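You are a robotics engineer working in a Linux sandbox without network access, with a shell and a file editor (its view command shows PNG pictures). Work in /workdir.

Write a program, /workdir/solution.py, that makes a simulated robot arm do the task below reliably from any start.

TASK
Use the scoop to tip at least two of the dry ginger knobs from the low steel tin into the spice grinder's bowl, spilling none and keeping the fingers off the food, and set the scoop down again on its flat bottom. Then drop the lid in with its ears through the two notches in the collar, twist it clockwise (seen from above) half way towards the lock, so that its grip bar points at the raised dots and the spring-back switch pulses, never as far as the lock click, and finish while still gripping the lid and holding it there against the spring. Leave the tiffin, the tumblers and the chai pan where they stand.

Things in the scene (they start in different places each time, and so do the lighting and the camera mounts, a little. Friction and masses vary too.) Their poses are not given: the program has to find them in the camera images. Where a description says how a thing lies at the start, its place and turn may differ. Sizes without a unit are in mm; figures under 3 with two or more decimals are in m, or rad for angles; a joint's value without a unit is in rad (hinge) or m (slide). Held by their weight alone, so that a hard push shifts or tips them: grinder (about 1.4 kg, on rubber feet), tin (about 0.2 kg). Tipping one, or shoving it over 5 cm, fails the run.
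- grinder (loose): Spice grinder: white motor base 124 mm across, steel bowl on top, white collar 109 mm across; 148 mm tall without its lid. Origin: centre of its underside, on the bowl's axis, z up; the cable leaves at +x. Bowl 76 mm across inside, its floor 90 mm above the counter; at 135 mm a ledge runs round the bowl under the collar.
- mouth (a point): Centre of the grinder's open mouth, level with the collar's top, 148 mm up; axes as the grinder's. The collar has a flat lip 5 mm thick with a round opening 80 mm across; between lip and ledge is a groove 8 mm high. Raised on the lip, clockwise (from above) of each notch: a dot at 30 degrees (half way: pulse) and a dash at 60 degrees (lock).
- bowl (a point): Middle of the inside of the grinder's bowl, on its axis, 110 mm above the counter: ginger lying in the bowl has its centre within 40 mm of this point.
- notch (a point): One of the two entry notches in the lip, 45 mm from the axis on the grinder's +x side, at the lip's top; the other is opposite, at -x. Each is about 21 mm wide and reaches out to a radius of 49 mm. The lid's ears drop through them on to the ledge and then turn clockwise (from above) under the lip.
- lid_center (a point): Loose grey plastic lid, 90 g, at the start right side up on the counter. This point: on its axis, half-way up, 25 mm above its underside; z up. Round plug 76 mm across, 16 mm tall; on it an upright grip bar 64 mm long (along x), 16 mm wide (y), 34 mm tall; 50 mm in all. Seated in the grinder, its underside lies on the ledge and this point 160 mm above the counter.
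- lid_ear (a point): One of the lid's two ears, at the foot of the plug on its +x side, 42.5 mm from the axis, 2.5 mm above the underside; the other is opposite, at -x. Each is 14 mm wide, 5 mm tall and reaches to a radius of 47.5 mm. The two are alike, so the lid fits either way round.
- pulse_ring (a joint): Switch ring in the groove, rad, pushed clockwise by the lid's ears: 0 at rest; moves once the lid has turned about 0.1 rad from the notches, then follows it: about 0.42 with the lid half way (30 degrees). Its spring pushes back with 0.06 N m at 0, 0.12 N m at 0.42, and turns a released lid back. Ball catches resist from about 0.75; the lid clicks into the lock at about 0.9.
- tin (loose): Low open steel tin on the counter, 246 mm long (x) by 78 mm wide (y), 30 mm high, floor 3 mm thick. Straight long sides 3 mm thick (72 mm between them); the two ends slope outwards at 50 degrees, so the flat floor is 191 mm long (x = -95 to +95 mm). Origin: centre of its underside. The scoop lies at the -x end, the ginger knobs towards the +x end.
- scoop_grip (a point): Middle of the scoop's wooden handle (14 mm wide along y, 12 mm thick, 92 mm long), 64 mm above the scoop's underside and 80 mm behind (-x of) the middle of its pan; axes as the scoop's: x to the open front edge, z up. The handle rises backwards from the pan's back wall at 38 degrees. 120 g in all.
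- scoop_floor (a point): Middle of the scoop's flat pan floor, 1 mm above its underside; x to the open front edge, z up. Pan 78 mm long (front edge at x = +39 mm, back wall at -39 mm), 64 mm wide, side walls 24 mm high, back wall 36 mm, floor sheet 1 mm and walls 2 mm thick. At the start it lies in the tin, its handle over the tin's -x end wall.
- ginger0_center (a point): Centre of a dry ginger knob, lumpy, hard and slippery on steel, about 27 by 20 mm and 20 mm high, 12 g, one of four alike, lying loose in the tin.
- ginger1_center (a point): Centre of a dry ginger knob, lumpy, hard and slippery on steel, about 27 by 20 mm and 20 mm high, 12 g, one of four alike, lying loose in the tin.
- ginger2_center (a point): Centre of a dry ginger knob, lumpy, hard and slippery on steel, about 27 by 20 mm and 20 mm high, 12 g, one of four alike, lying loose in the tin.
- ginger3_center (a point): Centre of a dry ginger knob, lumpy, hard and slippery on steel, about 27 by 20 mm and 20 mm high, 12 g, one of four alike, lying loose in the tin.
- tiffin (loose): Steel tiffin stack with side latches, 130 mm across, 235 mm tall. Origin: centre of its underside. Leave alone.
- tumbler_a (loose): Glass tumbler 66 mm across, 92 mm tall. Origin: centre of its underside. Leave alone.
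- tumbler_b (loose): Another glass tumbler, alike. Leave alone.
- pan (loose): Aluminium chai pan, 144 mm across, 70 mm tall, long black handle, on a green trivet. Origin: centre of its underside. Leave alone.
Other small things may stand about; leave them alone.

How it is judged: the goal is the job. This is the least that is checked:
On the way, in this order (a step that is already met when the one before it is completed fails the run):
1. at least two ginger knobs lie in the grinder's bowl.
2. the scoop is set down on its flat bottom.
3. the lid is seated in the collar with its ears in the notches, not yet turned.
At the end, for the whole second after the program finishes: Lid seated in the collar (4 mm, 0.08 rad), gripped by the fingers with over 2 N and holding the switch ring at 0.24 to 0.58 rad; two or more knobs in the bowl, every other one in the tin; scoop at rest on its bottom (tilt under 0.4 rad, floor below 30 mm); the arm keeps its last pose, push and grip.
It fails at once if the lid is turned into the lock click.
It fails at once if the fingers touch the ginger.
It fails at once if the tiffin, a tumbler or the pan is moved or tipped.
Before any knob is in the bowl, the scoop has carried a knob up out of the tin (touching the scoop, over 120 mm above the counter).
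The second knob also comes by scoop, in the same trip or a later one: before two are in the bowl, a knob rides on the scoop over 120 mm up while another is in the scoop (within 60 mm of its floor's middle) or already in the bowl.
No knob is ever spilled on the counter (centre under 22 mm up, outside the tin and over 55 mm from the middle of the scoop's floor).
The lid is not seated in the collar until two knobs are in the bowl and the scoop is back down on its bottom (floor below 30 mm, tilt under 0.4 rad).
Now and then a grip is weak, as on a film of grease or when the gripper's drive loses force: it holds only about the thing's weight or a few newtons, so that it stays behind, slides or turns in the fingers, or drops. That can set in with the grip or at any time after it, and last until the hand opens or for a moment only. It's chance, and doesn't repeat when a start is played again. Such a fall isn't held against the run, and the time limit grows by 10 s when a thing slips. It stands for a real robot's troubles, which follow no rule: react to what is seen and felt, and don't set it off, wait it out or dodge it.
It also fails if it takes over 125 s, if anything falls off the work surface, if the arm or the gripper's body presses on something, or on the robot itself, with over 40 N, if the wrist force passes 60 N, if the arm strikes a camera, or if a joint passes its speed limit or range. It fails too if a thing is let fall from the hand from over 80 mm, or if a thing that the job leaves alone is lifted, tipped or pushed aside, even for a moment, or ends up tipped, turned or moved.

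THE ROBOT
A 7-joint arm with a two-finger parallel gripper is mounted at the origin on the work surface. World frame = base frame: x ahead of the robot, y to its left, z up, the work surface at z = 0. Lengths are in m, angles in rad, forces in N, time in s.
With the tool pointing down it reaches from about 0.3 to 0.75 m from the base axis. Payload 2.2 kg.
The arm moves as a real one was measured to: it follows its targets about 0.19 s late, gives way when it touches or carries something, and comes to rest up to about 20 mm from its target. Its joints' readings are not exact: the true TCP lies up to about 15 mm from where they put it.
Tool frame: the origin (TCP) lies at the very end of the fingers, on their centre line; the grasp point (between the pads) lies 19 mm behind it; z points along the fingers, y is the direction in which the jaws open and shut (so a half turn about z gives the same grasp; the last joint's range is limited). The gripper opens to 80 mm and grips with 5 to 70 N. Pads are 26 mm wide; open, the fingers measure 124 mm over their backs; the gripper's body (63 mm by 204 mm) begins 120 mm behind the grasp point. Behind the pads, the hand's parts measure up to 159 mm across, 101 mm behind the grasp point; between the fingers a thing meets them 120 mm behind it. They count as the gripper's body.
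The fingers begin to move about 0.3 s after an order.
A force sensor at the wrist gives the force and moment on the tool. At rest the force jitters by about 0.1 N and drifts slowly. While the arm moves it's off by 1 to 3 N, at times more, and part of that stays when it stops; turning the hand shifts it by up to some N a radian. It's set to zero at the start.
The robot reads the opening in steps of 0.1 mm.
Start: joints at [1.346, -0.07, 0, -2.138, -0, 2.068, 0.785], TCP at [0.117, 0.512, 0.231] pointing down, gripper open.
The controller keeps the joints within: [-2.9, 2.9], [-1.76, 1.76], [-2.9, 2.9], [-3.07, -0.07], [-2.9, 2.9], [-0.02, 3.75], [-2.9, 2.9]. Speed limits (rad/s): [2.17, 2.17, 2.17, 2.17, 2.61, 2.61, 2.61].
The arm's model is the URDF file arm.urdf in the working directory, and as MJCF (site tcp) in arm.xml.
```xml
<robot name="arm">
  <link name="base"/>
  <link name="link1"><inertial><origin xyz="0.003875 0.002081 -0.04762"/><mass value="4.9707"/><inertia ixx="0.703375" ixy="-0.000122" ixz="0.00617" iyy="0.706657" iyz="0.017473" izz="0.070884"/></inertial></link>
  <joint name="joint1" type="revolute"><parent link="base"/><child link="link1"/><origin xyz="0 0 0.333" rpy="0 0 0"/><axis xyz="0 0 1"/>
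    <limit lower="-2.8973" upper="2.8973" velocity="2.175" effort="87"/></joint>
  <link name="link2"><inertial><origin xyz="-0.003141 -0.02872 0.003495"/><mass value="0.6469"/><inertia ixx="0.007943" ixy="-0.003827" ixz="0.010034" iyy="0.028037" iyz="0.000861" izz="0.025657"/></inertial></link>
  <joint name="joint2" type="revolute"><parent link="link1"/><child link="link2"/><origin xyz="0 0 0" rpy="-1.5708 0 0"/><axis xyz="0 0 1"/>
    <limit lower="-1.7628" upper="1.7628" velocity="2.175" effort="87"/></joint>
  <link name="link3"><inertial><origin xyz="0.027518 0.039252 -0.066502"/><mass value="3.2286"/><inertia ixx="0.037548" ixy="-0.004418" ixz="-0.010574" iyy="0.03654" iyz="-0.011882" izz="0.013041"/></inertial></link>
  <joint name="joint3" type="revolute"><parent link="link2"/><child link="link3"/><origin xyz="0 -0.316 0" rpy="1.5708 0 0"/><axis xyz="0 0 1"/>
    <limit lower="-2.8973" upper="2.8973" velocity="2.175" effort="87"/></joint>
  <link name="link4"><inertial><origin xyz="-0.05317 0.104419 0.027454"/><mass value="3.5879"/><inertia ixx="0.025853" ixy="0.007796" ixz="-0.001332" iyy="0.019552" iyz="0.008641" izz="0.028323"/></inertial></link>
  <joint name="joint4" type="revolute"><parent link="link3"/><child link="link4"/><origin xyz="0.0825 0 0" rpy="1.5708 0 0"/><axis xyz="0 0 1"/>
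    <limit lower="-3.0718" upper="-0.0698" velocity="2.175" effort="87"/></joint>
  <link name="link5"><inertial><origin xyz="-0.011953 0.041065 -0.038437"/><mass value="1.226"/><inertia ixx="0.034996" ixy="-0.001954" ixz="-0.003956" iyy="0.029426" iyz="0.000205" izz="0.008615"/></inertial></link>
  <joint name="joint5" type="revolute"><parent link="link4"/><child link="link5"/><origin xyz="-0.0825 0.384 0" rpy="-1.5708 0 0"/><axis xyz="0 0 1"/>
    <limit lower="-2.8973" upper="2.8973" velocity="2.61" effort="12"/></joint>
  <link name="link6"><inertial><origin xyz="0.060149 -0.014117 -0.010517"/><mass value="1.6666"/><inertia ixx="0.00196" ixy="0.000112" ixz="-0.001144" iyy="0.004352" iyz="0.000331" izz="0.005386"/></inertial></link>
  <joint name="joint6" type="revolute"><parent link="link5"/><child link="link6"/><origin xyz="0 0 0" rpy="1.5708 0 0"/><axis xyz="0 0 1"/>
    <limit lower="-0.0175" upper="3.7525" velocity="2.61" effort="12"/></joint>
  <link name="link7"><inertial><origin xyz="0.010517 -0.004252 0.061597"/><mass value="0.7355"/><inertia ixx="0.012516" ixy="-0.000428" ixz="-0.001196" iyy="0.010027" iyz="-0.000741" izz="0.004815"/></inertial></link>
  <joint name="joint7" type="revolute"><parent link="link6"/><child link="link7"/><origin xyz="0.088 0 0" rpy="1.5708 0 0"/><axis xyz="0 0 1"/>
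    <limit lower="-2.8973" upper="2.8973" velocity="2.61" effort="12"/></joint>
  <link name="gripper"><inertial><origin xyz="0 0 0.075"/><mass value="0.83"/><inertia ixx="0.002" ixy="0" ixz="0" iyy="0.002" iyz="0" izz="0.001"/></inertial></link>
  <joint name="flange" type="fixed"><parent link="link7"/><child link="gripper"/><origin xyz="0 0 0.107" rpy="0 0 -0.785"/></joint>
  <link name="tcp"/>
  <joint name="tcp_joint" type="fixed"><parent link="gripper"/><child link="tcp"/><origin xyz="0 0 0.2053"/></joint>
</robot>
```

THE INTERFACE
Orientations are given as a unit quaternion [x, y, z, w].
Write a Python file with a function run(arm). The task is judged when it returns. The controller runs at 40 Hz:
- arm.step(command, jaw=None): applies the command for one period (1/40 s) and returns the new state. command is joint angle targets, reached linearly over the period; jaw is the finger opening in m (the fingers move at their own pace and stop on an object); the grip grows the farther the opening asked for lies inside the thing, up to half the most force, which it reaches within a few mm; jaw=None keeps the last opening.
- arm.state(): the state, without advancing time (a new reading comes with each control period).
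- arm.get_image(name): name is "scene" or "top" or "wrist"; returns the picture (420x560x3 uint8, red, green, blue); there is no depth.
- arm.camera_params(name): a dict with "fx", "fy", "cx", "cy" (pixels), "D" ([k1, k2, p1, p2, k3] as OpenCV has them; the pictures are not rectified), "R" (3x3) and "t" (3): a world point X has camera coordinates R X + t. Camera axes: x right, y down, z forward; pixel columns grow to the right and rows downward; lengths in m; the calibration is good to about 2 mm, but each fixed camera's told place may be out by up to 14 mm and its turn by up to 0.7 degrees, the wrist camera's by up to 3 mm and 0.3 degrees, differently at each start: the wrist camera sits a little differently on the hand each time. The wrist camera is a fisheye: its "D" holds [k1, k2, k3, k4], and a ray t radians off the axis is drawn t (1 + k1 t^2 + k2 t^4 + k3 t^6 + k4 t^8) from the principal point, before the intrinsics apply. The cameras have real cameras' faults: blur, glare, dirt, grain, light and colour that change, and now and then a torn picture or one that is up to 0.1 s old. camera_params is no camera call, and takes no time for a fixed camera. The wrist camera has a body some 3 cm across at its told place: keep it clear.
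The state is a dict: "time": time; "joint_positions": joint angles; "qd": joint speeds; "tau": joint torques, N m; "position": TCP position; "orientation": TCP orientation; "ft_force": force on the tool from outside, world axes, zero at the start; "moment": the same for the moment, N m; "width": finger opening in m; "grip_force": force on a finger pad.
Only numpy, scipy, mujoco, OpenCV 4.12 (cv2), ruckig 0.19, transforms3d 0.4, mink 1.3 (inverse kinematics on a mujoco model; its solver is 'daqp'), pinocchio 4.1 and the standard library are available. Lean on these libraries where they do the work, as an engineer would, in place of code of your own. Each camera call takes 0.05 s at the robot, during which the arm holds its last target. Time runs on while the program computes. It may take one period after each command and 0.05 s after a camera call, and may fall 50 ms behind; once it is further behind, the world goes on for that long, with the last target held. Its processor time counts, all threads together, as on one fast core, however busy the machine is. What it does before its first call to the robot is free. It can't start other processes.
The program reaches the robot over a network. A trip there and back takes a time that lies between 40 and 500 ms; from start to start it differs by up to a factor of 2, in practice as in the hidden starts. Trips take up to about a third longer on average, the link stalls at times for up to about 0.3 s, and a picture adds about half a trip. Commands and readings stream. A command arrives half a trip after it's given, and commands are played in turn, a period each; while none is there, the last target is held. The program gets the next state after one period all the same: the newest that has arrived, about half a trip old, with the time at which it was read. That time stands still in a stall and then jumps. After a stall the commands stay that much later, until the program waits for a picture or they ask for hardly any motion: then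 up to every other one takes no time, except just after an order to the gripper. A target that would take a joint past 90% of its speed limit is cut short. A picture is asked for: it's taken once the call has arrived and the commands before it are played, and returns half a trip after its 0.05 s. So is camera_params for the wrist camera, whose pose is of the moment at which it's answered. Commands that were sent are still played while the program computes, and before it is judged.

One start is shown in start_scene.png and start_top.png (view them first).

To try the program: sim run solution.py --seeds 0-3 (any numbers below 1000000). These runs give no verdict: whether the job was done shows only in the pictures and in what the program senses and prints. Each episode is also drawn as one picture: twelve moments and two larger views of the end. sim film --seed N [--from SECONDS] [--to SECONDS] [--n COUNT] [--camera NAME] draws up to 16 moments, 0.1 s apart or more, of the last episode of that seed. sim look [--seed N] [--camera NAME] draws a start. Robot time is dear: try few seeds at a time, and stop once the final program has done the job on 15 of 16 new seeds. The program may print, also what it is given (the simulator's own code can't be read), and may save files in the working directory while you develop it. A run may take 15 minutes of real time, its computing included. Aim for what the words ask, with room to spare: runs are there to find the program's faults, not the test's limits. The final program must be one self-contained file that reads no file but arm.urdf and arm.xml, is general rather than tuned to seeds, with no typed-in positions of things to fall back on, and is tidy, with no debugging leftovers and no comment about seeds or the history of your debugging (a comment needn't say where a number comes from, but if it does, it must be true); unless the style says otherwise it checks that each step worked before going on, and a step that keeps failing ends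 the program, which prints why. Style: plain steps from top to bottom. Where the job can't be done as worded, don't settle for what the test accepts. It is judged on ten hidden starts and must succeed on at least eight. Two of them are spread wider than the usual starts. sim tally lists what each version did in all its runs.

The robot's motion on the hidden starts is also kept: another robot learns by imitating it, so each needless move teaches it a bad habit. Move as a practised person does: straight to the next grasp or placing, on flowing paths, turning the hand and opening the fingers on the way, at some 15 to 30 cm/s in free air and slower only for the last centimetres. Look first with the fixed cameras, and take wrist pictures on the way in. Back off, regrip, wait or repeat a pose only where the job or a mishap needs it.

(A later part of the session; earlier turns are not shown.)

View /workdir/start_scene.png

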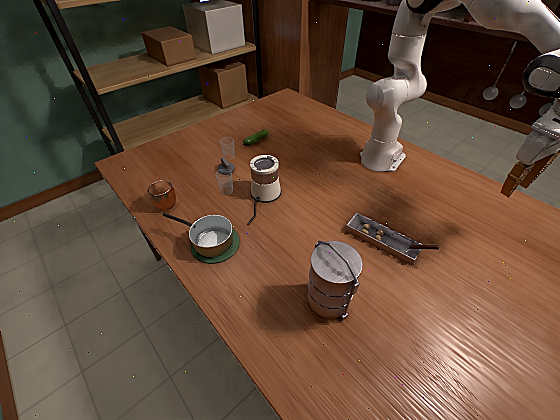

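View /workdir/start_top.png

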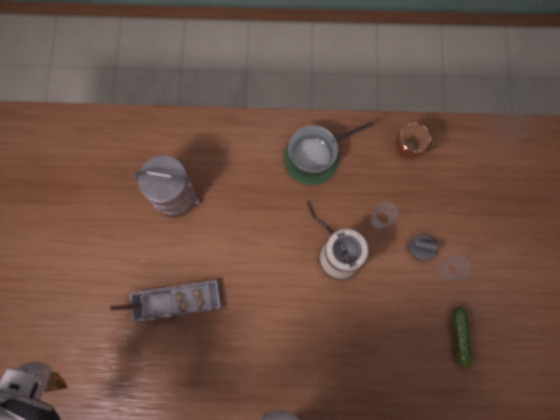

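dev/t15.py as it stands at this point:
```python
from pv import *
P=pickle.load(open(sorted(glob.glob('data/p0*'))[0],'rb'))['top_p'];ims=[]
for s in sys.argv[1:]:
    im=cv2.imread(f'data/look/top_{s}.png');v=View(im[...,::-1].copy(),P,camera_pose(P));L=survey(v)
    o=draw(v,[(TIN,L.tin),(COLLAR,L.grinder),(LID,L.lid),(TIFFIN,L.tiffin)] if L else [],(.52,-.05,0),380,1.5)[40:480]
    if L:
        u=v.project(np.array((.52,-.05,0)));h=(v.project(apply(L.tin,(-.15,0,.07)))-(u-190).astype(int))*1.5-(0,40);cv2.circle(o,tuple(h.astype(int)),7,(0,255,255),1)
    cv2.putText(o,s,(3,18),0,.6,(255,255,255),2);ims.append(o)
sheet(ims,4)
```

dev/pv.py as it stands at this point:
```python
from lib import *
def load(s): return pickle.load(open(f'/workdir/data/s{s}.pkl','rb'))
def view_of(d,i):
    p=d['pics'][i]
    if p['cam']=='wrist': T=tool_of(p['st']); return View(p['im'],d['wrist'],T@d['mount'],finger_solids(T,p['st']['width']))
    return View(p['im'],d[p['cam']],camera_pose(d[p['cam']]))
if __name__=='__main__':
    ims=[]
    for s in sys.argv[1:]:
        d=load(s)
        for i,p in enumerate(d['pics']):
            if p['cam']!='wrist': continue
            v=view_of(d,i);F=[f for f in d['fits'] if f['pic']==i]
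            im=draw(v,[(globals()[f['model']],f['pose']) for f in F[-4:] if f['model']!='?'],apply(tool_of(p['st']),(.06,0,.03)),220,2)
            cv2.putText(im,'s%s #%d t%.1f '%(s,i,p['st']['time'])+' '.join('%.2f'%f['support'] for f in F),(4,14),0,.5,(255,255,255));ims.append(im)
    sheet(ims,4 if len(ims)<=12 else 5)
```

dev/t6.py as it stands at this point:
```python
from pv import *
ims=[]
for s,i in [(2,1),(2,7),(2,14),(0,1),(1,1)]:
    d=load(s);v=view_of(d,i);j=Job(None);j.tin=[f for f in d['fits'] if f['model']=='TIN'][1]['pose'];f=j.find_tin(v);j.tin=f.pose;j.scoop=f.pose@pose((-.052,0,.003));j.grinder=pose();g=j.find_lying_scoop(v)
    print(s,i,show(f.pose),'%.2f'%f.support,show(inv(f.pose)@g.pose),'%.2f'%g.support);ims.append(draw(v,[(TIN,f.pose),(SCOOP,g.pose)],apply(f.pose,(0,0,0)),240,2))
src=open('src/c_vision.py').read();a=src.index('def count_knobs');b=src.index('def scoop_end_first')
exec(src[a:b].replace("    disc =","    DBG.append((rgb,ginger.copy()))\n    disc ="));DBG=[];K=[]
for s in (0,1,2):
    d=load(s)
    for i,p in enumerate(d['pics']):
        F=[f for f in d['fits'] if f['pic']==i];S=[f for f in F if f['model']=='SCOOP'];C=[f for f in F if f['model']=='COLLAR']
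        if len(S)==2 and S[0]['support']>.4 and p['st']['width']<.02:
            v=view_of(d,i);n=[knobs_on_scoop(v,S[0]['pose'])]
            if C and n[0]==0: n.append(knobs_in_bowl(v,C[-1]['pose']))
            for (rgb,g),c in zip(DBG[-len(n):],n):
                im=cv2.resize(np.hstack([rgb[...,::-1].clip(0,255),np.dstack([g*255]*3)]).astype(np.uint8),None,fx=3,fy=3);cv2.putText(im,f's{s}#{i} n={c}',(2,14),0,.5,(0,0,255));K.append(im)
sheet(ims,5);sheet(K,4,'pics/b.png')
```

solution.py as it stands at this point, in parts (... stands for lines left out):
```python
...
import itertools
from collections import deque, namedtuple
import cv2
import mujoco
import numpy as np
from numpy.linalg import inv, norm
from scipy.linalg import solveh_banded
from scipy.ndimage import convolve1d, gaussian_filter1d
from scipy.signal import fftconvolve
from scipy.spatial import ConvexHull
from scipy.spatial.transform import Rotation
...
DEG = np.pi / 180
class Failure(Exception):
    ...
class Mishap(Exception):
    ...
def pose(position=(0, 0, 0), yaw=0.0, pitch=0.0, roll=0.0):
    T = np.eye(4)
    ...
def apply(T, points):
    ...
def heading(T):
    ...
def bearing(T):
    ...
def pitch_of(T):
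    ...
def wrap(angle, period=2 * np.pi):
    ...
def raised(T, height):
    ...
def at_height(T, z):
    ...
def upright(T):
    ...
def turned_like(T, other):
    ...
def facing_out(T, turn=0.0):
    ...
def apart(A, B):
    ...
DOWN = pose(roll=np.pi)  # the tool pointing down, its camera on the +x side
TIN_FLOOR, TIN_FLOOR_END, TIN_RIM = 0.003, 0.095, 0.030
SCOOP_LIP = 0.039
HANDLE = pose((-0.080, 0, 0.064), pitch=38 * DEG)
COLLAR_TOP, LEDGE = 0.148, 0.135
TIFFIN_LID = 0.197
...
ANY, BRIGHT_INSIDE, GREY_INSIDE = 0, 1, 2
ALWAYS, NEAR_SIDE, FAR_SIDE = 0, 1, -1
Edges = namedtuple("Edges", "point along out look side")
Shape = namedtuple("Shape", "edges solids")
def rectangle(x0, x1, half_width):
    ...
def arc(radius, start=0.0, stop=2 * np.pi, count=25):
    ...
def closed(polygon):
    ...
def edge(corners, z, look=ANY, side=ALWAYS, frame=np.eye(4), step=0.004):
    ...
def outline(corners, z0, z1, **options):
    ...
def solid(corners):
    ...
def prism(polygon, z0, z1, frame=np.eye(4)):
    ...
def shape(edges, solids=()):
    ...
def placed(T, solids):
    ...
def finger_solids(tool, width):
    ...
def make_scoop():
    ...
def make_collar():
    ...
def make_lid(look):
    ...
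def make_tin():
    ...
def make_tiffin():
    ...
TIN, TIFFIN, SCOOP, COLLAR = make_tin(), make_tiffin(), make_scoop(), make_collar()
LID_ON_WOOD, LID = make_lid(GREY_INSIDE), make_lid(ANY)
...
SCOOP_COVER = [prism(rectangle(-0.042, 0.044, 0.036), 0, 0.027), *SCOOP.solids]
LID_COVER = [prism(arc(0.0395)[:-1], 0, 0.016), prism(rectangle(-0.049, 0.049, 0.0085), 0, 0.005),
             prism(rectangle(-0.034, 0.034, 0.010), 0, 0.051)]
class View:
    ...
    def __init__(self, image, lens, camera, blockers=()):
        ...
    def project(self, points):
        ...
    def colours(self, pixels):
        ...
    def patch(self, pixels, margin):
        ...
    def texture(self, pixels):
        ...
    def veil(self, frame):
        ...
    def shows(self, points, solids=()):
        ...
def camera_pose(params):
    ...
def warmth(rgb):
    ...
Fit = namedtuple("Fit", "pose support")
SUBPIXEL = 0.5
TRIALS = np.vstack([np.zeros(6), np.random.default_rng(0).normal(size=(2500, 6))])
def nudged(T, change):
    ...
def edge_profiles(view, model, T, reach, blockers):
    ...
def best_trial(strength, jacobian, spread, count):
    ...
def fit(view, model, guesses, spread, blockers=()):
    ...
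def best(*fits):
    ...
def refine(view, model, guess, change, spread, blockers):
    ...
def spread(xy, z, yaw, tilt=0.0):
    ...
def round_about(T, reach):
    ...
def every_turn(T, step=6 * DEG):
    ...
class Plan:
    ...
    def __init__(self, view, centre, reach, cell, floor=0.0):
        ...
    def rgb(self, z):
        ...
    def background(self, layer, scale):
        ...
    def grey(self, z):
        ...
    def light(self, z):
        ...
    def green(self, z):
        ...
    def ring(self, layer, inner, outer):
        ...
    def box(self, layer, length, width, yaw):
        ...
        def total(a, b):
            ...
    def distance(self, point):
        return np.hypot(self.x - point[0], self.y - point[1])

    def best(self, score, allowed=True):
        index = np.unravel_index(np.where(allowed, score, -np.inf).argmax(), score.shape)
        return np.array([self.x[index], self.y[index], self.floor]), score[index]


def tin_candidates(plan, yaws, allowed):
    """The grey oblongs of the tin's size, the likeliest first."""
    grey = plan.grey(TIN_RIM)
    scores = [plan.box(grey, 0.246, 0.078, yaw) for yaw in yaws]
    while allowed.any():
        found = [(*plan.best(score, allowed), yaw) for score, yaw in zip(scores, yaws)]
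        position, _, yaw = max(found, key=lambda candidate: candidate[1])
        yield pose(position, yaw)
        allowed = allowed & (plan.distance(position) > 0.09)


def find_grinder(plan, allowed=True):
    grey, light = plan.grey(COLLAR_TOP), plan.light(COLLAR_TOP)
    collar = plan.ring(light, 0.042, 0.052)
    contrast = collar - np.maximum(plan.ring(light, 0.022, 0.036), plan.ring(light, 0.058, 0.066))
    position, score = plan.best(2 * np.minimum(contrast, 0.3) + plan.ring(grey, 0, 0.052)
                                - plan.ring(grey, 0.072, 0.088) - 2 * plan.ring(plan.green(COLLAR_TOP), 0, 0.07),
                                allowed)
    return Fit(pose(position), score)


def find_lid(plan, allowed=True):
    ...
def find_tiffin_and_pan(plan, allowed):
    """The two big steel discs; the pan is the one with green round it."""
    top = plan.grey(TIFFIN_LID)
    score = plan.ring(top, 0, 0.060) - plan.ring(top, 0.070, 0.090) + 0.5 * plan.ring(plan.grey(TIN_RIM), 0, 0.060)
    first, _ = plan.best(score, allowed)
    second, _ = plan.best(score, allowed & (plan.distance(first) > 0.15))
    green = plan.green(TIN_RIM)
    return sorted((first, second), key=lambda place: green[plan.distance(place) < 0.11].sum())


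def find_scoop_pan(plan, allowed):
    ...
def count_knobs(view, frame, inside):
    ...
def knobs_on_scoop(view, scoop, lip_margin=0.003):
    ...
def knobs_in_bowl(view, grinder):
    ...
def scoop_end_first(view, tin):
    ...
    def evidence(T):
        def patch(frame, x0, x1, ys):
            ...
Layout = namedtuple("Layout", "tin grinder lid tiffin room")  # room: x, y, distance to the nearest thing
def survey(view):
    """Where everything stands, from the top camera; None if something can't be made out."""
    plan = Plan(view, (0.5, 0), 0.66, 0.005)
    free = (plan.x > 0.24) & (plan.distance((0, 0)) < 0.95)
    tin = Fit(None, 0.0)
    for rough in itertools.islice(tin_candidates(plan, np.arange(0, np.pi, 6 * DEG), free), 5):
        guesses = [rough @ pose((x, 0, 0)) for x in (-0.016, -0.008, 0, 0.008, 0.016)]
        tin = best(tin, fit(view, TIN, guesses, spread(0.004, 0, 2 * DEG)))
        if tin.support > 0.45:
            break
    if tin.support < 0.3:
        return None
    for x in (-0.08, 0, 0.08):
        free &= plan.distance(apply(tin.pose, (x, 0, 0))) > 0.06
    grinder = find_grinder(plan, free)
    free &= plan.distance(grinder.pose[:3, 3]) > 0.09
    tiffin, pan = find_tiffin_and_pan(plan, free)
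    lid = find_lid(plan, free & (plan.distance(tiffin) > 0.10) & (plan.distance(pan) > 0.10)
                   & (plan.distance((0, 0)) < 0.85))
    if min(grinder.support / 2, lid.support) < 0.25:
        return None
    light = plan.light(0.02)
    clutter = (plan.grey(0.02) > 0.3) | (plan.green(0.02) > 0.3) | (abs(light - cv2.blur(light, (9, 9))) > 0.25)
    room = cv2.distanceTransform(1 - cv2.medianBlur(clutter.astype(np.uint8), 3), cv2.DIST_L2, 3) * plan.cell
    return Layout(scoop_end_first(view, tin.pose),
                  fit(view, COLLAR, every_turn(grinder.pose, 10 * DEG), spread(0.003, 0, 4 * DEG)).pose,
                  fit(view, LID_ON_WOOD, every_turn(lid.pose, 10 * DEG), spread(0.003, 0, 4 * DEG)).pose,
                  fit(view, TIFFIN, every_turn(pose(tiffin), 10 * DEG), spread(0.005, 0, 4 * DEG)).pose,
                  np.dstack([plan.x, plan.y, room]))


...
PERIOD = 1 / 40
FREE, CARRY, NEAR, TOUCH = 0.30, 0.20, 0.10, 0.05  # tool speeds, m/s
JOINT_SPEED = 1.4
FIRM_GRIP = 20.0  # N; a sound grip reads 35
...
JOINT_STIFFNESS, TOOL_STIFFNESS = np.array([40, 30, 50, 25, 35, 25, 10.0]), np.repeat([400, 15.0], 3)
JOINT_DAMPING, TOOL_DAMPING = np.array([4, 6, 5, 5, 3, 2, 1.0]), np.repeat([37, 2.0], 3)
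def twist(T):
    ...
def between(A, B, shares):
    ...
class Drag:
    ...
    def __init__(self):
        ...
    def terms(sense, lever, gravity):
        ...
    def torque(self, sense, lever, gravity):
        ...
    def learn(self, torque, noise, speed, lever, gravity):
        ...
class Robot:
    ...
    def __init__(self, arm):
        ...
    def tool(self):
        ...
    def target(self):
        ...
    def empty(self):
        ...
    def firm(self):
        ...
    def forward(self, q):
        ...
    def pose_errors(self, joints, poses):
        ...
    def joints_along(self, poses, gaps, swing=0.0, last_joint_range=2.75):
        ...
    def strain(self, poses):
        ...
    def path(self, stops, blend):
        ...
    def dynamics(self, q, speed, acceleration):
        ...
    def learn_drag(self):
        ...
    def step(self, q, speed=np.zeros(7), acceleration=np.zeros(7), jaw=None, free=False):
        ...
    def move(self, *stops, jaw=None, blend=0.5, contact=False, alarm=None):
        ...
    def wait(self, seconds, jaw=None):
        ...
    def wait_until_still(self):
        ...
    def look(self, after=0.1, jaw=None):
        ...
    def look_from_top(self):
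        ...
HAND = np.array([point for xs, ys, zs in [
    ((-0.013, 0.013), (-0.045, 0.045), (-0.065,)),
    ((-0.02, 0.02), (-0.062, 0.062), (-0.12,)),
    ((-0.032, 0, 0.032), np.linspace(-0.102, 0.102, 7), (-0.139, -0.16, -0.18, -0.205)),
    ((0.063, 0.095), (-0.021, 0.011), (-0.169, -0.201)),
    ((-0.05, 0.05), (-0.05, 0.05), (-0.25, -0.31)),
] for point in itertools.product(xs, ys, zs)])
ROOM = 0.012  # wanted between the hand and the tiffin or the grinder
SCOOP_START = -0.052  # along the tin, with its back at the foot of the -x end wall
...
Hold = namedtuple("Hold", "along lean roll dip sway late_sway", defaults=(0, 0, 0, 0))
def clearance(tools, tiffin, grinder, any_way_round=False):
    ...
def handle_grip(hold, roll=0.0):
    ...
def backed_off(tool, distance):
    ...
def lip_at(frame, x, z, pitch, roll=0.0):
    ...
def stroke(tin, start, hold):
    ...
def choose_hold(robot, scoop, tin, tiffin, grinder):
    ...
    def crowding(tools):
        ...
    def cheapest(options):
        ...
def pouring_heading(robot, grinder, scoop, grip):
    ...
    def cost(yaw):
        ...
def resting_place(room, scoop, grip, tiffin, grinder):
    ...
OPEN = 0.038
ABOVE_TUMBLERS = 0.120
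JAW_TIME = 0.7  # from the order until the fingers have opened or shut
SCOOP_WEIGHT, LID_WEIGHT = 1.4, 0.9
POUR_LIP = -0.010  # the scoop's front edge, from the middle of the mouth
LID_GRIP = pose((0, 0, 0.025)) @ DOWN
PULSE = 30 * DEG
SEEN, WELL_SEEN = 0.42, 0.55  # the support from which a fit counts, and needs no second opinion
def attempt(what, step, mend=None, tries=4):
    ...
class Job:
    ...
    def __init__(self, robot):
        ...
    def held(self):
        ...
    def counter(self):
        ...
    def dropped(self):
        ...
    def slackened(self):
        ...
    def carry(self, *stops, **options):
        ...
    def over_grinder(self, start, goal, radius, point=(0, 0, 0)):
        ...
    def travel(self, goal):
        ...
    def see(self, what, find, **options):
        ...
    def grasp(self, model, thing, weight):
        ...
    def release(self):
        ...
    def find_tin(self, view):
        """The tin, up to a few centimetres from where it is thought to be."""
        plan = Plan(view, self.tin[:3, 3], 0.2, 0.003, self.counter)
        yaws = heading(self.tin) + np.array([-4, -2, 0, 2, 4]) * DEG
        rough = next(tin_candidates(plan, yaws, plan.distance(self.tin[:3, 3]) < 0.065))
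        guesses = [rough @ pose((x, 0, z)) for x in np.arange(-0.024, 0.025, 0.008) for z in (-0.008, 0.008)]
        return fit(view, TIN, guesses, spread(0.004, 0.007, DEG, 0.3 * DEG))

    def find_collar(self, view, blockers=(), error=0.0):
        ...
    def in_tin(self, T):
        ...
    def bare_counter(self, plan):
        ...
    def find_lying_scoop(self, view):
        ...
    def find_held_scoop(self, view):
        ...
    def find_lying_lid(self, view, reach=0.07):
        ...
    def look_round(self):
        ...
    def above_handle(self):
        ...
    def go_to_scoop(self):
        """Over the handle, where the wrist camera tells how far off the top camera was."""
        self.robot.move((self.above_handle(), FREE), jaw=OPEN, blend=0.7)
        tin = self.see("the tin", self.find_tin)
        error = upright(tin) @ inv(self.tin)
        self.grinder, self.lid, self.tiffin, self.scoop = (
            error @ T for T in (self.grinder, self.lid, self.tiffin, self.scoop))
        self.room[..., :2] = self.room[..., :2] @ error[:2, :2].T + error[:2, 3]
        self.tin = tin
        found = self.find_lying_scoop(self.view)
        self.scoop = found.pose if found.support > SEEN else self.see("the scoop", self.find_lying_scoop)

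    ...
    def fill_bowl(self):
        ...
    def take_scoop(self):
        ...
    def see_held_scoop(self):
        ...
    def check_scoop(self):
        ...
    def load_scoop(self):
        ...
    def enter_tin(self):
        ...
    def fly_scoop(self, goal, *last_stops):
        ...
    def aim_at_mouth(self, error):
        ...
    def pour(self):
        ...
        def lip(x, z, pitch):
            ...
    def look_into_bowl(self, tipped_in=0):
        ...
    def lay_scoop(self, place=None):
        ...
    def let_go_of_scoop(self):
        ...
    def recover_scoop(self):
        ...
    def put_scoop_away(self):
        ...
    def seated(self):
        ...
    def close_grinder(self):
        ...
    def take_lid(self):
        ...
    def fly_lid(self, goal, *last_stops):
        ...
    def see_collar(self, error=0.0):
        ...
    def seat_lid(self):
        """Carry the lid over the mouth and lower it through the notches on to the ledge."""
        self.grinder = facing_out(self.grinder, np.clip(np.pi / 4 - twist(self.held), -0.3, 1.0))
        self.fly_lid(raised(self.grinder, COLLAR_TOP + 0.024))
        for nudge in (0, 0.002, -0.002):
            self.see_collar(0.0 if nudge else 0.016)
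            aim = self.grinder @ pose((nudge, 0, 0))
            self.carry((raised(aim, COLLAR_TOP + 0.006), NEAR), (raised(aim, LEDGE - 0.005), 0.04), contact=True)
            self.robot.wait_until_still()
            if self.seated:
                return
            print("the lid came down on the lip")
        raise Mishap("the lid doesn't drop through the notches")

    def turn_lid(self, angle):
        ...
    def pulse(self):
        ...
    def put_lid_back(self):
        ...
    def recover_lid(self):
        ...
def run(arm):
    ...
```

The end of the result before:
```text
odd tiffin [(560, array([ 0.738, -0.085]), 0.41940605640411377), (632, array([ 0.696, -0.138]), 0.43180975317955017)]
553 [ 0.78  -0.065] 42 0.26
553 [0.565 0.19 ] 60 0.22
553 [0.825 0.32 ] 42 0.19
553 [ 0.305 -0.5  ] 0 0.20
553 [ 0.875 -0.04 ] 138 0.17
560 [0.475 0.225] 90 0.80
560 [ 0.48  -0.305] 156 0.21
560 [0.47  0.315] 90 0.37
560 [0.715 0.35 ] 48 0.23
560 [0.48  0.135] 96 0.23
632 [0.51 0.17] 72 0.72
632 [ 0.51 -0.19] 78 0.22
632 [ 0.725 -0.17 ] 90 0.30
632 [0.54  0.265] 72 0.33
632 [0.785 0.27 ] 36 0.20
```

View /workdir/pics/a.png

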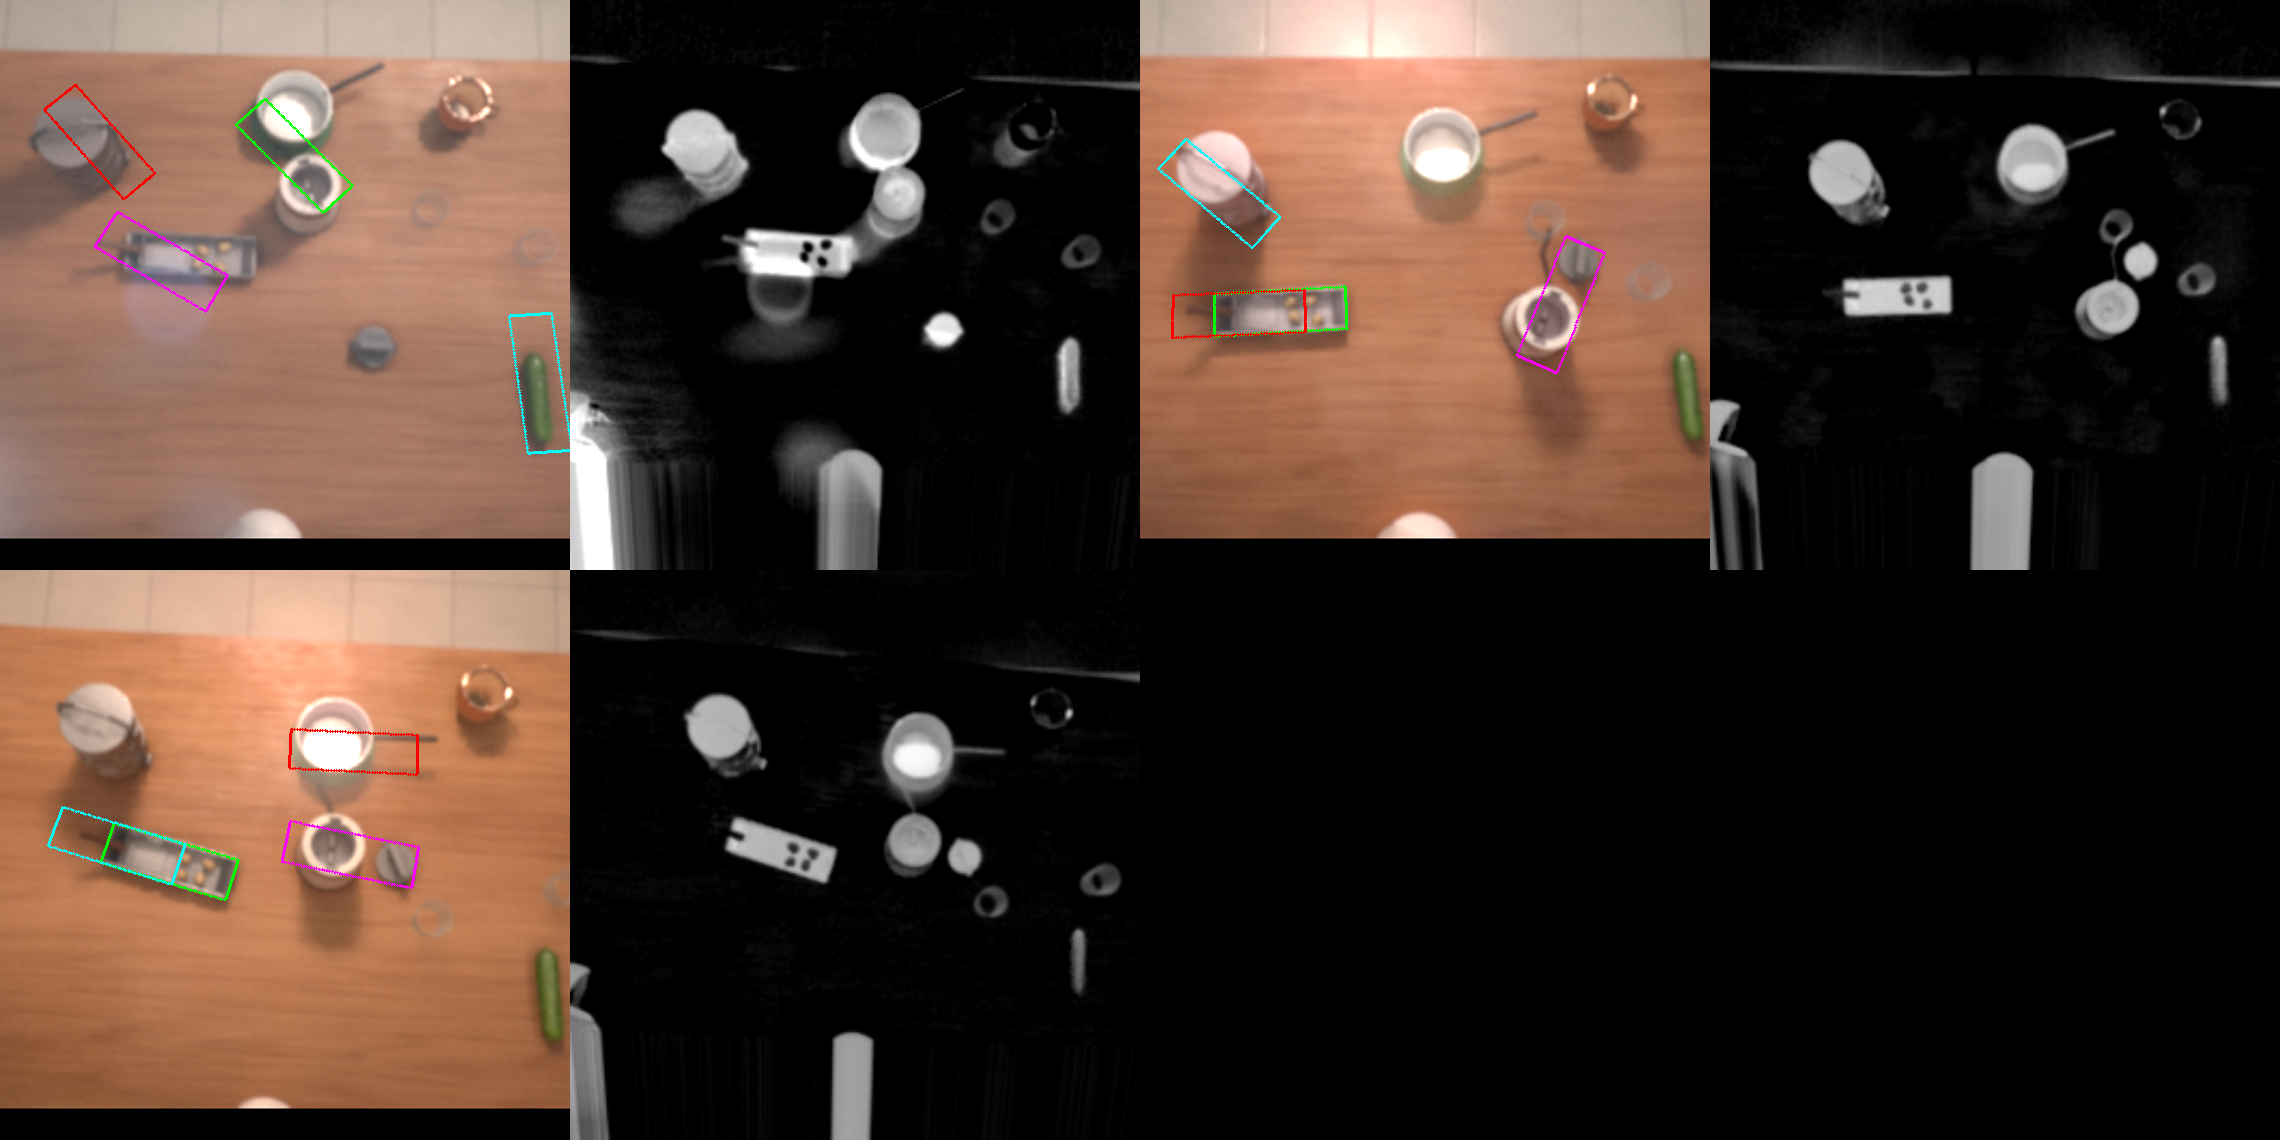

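```bash
cd /workdir && python - <<'E'
def sub(f,a,b):
    s=open(f).read(); assert s.count(a)==1,(f,a); open(f,'w').write(s.replace(a,b))
def cut(f,a,b,new):
    s=open(f).read(); i=s.index(a); j=s.index(b,i); open(f,'w').write(s[:i]+new+s[j:])
f='src/c_vision.py'
cut(f,'def tin_candidates(','def find_grinder','''def tin_candidates(plan, yaws, allowed):
    """The grey oblongs of the tin's size, each as the poses that it may have; the likeliest first."""
    grey = plan.grey(TIN_RIM)
    scores = [plan.box(grey, 0.246, 0.078, yaw) for yaw in yaws]
    while allowed.any():
        distance = plan.distance(plan.best(np.max(scores, axis=0), allowed)[0])
        found = [(*plan.best(score, allowed & (distance < 0.05)), yaw) for score, yaw in zip(scores, yaws)]
        yield [pose(position, yaw) for position, _, yaw in sorted(found, key=lambda candidate: -candidate[1])]
        allowed = allowed & (distance > 0.09)


''')
sub(f,"guesses = [rough @ pose((x, 0, 0)) for x in (-0.016, -0.008, 0, 0.008, 0.016)]","guesses = [T @ pose((x, 0, 0)) for T in rough[:8] for x in (-0.012, 0, 0.012)]")
sub('src/f_job.py',"plan.distance(self.tin[:3, 3]) < 0.065))","plan.distance(self.tin[:3, 3]) < 0.065))[0]")
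sub(f,'''"""The two big steel discs; the pan is the one with green round it."""''','''"""The two big steel discs: the pan has green round it, and the tiffin's edges fit the other."""''')
sub(f,'''    return sorted((first, second), key=lambda place: green[plan.distance(place) < 0.11].sum())
''','''    fits = [fit(plan.view, TIFFIN, every_turn(pose(place), 10 * DEG), spread(0.005, 0, 4 * DEG))
            for place in (first, second)]
    fits.sort(key=lambda found: 5 * green[plan.distance(found.pose[:3, 3]) < 0.11].mean() - found.support)
    return fits[0].pose, fits[1].pose
''')
sub(f,"free & (plan.distance(tiffin) > 0.10) & (plan.distance(pan) > 0.10)","free & (plan.distance(tiffin[:3, 3]) > 0.10) & (plan.distance(pan[:3, 3]) > 0.10)")
sub(f,'''                  fit(view, TIFFIN, every_turn(pose(tiffin), 10 * DEG), spread(0.005, 0, 4 * DEG)).pose,
                  np.dstack''','''                  tiffin, np.dstack''')
f='src/f_job.py'
sub(f,"for nudge in (0, 0.002, -0.002):\n            self.see_collar(0.0 if nudge else 0.016)","for nudge, error in ((-0.0005, 0.016), (-0.0025, 0), (0.0015, 0)):\n            self.see_collar(error)")
E
cat src/*.py > solution.py; awk 'length>120' solution.py; cp data/survey_after.pkl data/survey_before.pkl; python dev/t14.py after | head -6 | sed 's/np.float64//g'; python - <<'E'
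import pickle,numpy as np
A,B=({r[0]:r for r in pickle.load(open(f'/workdir/data/survey_{n}.pkl','rb'))} for n in('before','after'))
print([(s,(np.linalg.norm(np.array(A[s][2])-B[s][2],axis=1)*1e3).round().tolist(),round(np.degrees(A[s][3]-B[s][3]),1)) for s in B if s in A and (np.abs(np.array(A[s][2])-B[s][2]).max()>.005 or abs(A[s][3]-B[s][3])>.04)])
E
python dev/t15.py 411 553 560 632 528 630 529 33
```

View /workdir/pics/a.png

```text
none: []
tin xy min [0.37 0.08] max [0.65 0.36] p2 [0.41 0.1 ] p98 [0.64 0.34] lowest support [(33, (0.36)), (22, (0.4)), (604, (0.42)), (545, (0.42)), (517, (0.43)), (612, (0.44))]
grinder xy min [ 0.4  -0.25] max [0.69 0.05] p2 [ 0.42 -0.24] p98 [0.67 0.03] lowest support [(9, (0.39)), (521, (0.41)), (534, (0.41)), (506, (0.42)), (619, (0.45)), (11, (0.47))]
lid xy min [ 0.34 -0.46] max [ 0.65 -0.17] p2 [ 0.36 -0.44] p98 [ 0.63 -0.19] lowest support [(630, (0.42)), (411, (0.51)), (587, (0.55)), (558, (0.55)), (638, (0.55)), (519, (0.58))]
tiffin xy min [0.64 0.24] max [0.81 0.4 ] p2 [0.65 0.26] p98 [0.79 0.39] lowest support [(528, (0.09)), (554, (0.4)), (534, (0.44)), (529, (0.45)), (597, (0.47)), (539, (0.48))]
tin heading [-113.45 -113.16 -111.    -72.94  -71.28  -67.8 ] notch [-35.12 -32.46 -32.43  29.2   29.66  30.4 ]
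[(33, [8.0, 0.0, 0.0, 0.0], np.float64(2.0)), (503, [1.0, 0.0, 0.0, 0.0], np.float64(-2.5)), (513, [0.0, 0.0, 0.0, 0.0], np.float64(2.4)), (528, [10.0, 0.0, 0.0, 0.0], np.float64(5.4)), (529, [14.0, 0.0, 0.0, 0.0], np.float64(4.8)), (549, [0.0, 0.0, 0.0, 0.0], np.float64(2.4)), (560, [1.0, 0.0, 0.0, 402.0], np.float64(0.4)), (584, [3.0, 0.0, 0.0, 0.0], np.float64(-2.5)), (612, [5.0, 0.0, 0.0, 0.0], np.float64(1.7)), (620, [5.0, 0.0, 0.0, 0.0], np.float64(-0.1)), (630, [25.0, 0.0, 0.0, 0.0], np.float64(-0.0)), (632, [0.0, 0.0, 0.0, 420.0], np.float64(0.0))]
```

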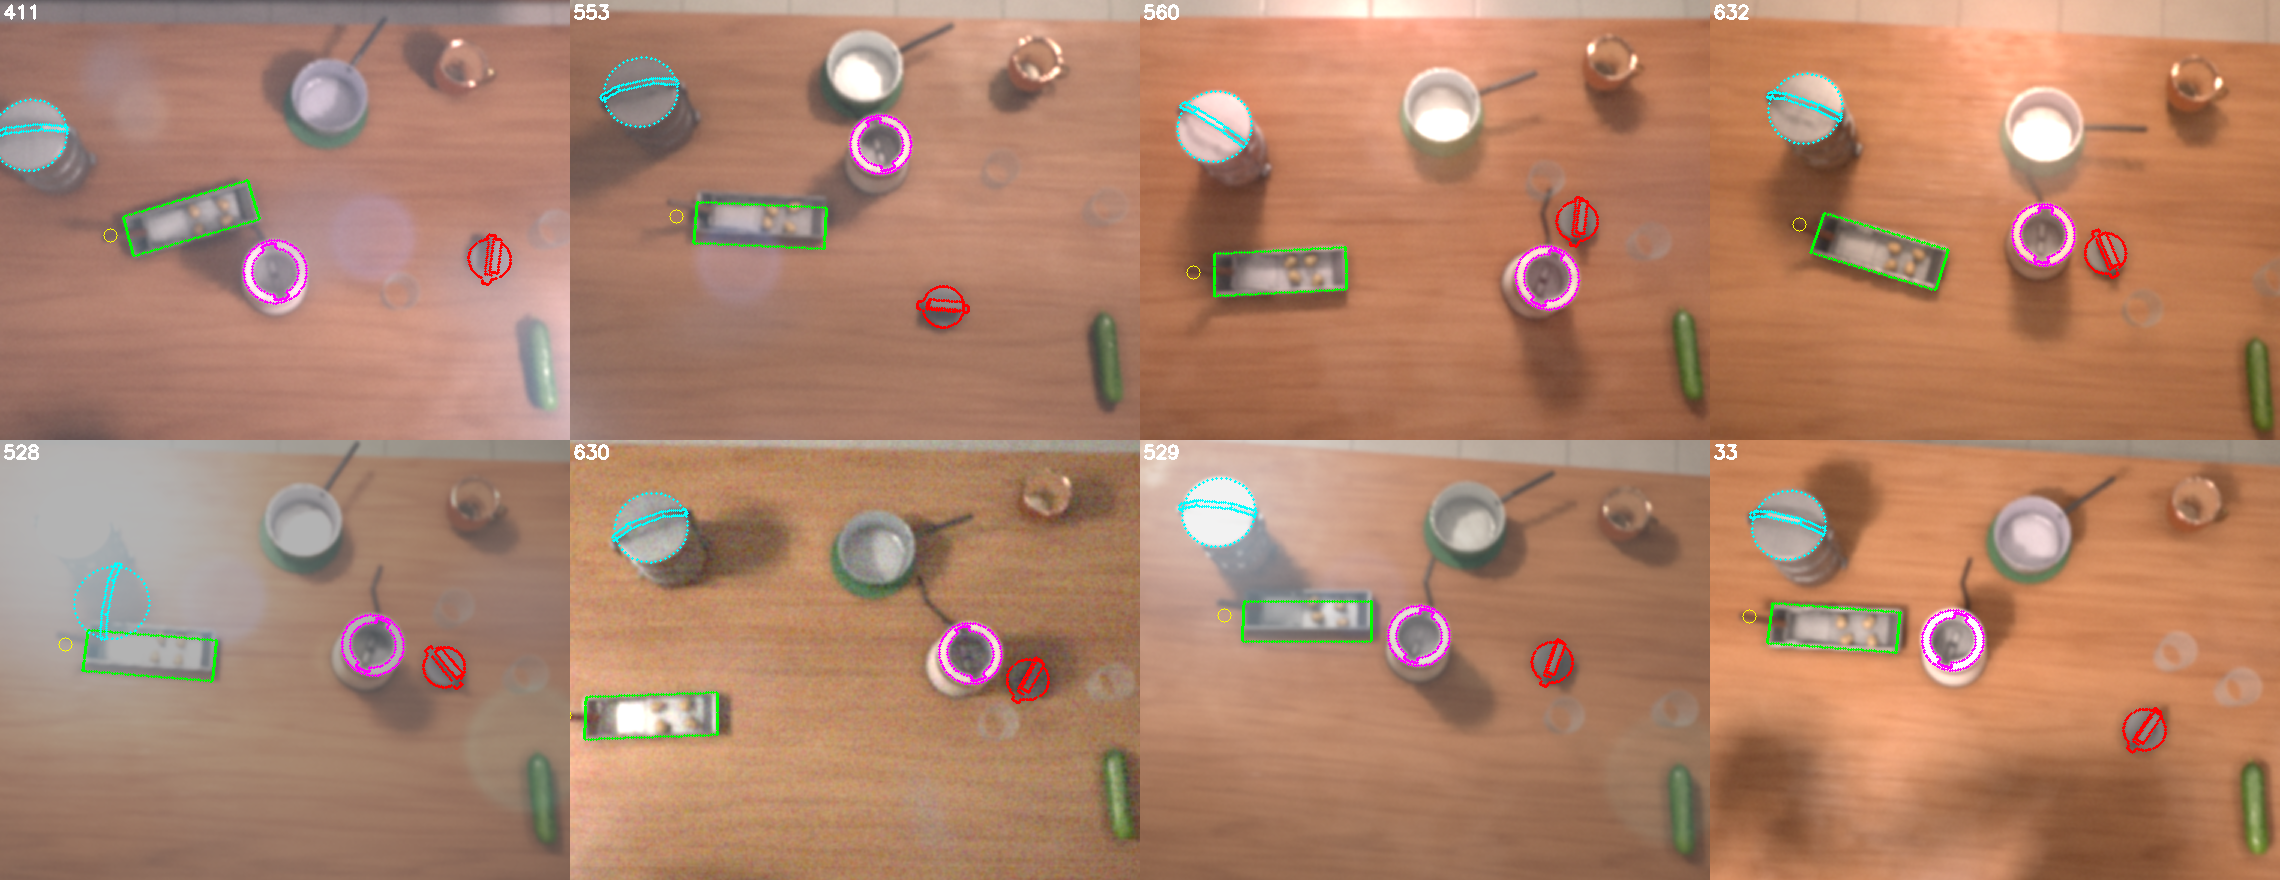

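```bash
cd /workdir && python - <<'E'
import sys;sys.path.insert(0,'/workdir/dev')
from pv import *
O=[]
for s in (306,314,302,203,204,102,31,33,9,3,4,5,7,11,25,26,39,41,50,51,52,53,54):
    d=load(s);t=time.process_time();L=survey(view_of(d,0));t=time.process_time()-t;P=d['pics']
    j=Job(None);j.tin=L.tin;f=j.find_tin(view_of(d,1));old=[x for x in d['fits'] if x['pic']==1 and x['model']=='TIN'][0]['pose'];tin=f.pose
    G=[x for x in d['fits'] if x['model']=='COLLAR' and x['pic']>1 and x['support']>.7][0]['pose'];lid=[p for p in P if 'take_lid' in p['where'] and 'grasp' in p['where']][-1]['job']['lid']
    E1=upright(tin)@inv(L.tin);E2=pose(tin[:3,3]-L.tin[:3,3])
    O.append([apart(E@A,B)*1e3 for A,B in((L.grinder,G),(L.lid,lid)) for E in(E1,E2)]+[abs(heading(E1))/DEG,apart(old,tin)*1e3,f.support*10,t])
O=np.array(O);print('grinder rot/shift, lid rot/shift, yaw, tin change, support x10, time');print('mean',O.mean(0),'\nmax ',O.max(0),'\nmin ',O.min(0))
E
```

```text
grinder rot/shift, lid rot/shift, yaw, tin change, support x10, time
mean [ 6.2  4.5 36.5 29.   1.1  0.   9.   0.6] 
max  [ 18.3  10.9 415.6 416.6   2.7   0.2   9.4   1. ] 
min  [1.2 0.7 2.6 5.3 0.1 0.  7.5 0.5]
```

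```bash
cd /workdir && python - <<'E'
def sub(f,a,b):
    s=open(f).read(); assert s.count(a)==1,(f,a); open(f,'w').write(s.replace(a,b))
f='src/f_job.py'
sub(f,"error = upright(tin) @ inv(self.tin)","error = pose(tin[:3, 3] - self.tin[:3, 3])")
sub(f,"self.room[..., :2] = self.room[..., :2] @ error[:2, :2].T + error[:2, 3]","self.room[..., :2] += error[:2, 3]")
sub(f,'''        self.grinder, self.lid, self.tiffin, self.scoop = (
            error @ T for T in (self.grinder, self.lid, self.tiffin, self.scoop))
''','''        self.grinder, self.lid, self.tiffin = (error @ T for T in (self.grinder, self.lid, self.tiffin))
''')
sub(f,'''        self.tin = tin
        found''','''        self.tin, self.scoop = tin, upright(tin) @ pose((SCOOP_START, 0, TIN_FLOOR))
        found''')
E
cat src/*.py > solution.py; awk 'length>120' solution.py; sed -n '/def go_to_scoop/,/# ---- filling/p' solution.py; md5sum solution.py; sim run solution.py --seeds 411,700-706 | grep -v "drawn\|printed:"
```

```text
    def go_to_scoop(self):
        """Over the handle, where the wrist camera tells how far off the top camera was."""
        self.robot.move((self.above_handle(), FREE), jaw=OPEN, blend=0.7)
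        tin = self.see("the tin", self.find_tin)
        error = pose(tin[:3, 3] - self.tin[:3, 3])
        self.grinder, self.lid, self.tiffin = (error @ T for T in (self.grinder, self.lid, self.tiffin))
        self.room[..., :2] += error[:2, 3]
        self.tin, self.scoop = tin, upright(tin) @ pose((SCOOP_START, 0, TIN_FLOOR))
        found = self.find_lying_scoop(self.view)
        self.scoop = found.pose if found.support > SEEN else self.see("the scoop", self.find_lying_scoop)

    # ---- filling the bowl
44838491a612c04074e7ccc672d9560c  solution.py
seed 411: ran (34.72 s, 0.59 s of it while the program computed)
  peaks (forces smoothed over 0.04 s; joint_speed as a share of its limit): {'wrist_N': 3.62, 'joint_speed': 0.48}
    knobs seen to leave the scoop: 4; seen in the bowl: 4
    lid turned 29 degrees against 0.17 N m
seed 700: ran (39.47 s, 0.88 s of it while the program computed)
  peaks (forces smoothed over 0.04 s; joint_speed as a share of its limit): {'wrist_N': 4.4, 'joint_speed': 0.53}
    filling the bowl, try 1: the grip went weak
    knobs seen to leave the scoop: 2; seen in the bowl: 2
    lid turned 30 degrees against 0.12 N m
seed 701: ran (33.04 s, 1.0 s of it while the program computed)
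  peaks (forces smoothed over 0.04 s; joint_speed as a share of its limit): {'wrist_N': 3.7, 'joint_speed': 0.5}
    knobs seen to leave the scoop: 4; seen in the bowl: 2
    lid turned 29 degrees against 0.16 N m
seed 702: ran (32.6 s, 0.84 s of it while the program computed)
  peaks (forces smoothed over 0.04 s; joint_speed as a share of its limit): {'wrist_N': 4.92, 'joint_speed': 0.53}
    knobs seen to leave the scoop: 2; seen in the bowl: 2
    lid turned 30 degrees against 0.18 N m
seed 703: ran (34.84 s, 0.79 s of it while the program computed)
  peaks (forces smoothed over 0.04 s; joint_speed as a share of its limit): {'wrist_N': 5.6, 'joint_speed': 0.47}
    knobs seen to leave the scoop: 3; seen in the bowl: 3
    lid turned 30 degrees against 0.16 N m
seed 704: ran (33.4 s, 1.12 s of it while the program computed)
  peaks (forces smoothed over 0.04 s; joint_speed as a share of its limit): {'wrist_N': 3.32, 'joint_speed': 0.54}
    knobs seen to leave the scoop: 4; seen in the bowl: 4
    lid turned 30 degrees against 0.12 N m
seed 705: ran (36.37 s, 0.72 s of it while the program computed)
  peaks (forces smoothed over 0.04 s; joint_speed as a share of its limit): {'wrist_N': 3.08, 'joint_speed': 0.54}
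    knobs seen to leave the scoop: 4; seen in the bowl: 4
    lid turned 29 degrees against 0.14 N m
seed 706: ran (34.03 s, 1.14 s of it while the program computed)
  peaks (forces smoothed over 0.04 s; joint_speed as a share of its limit): {'wrist_N': 5.07, 'joint_speed': 0.51}
    knobs seen to leave the scoop: 2; seen in the bowl: 2
    lid turned 30 degrees against 0.13 N m
8 run
```

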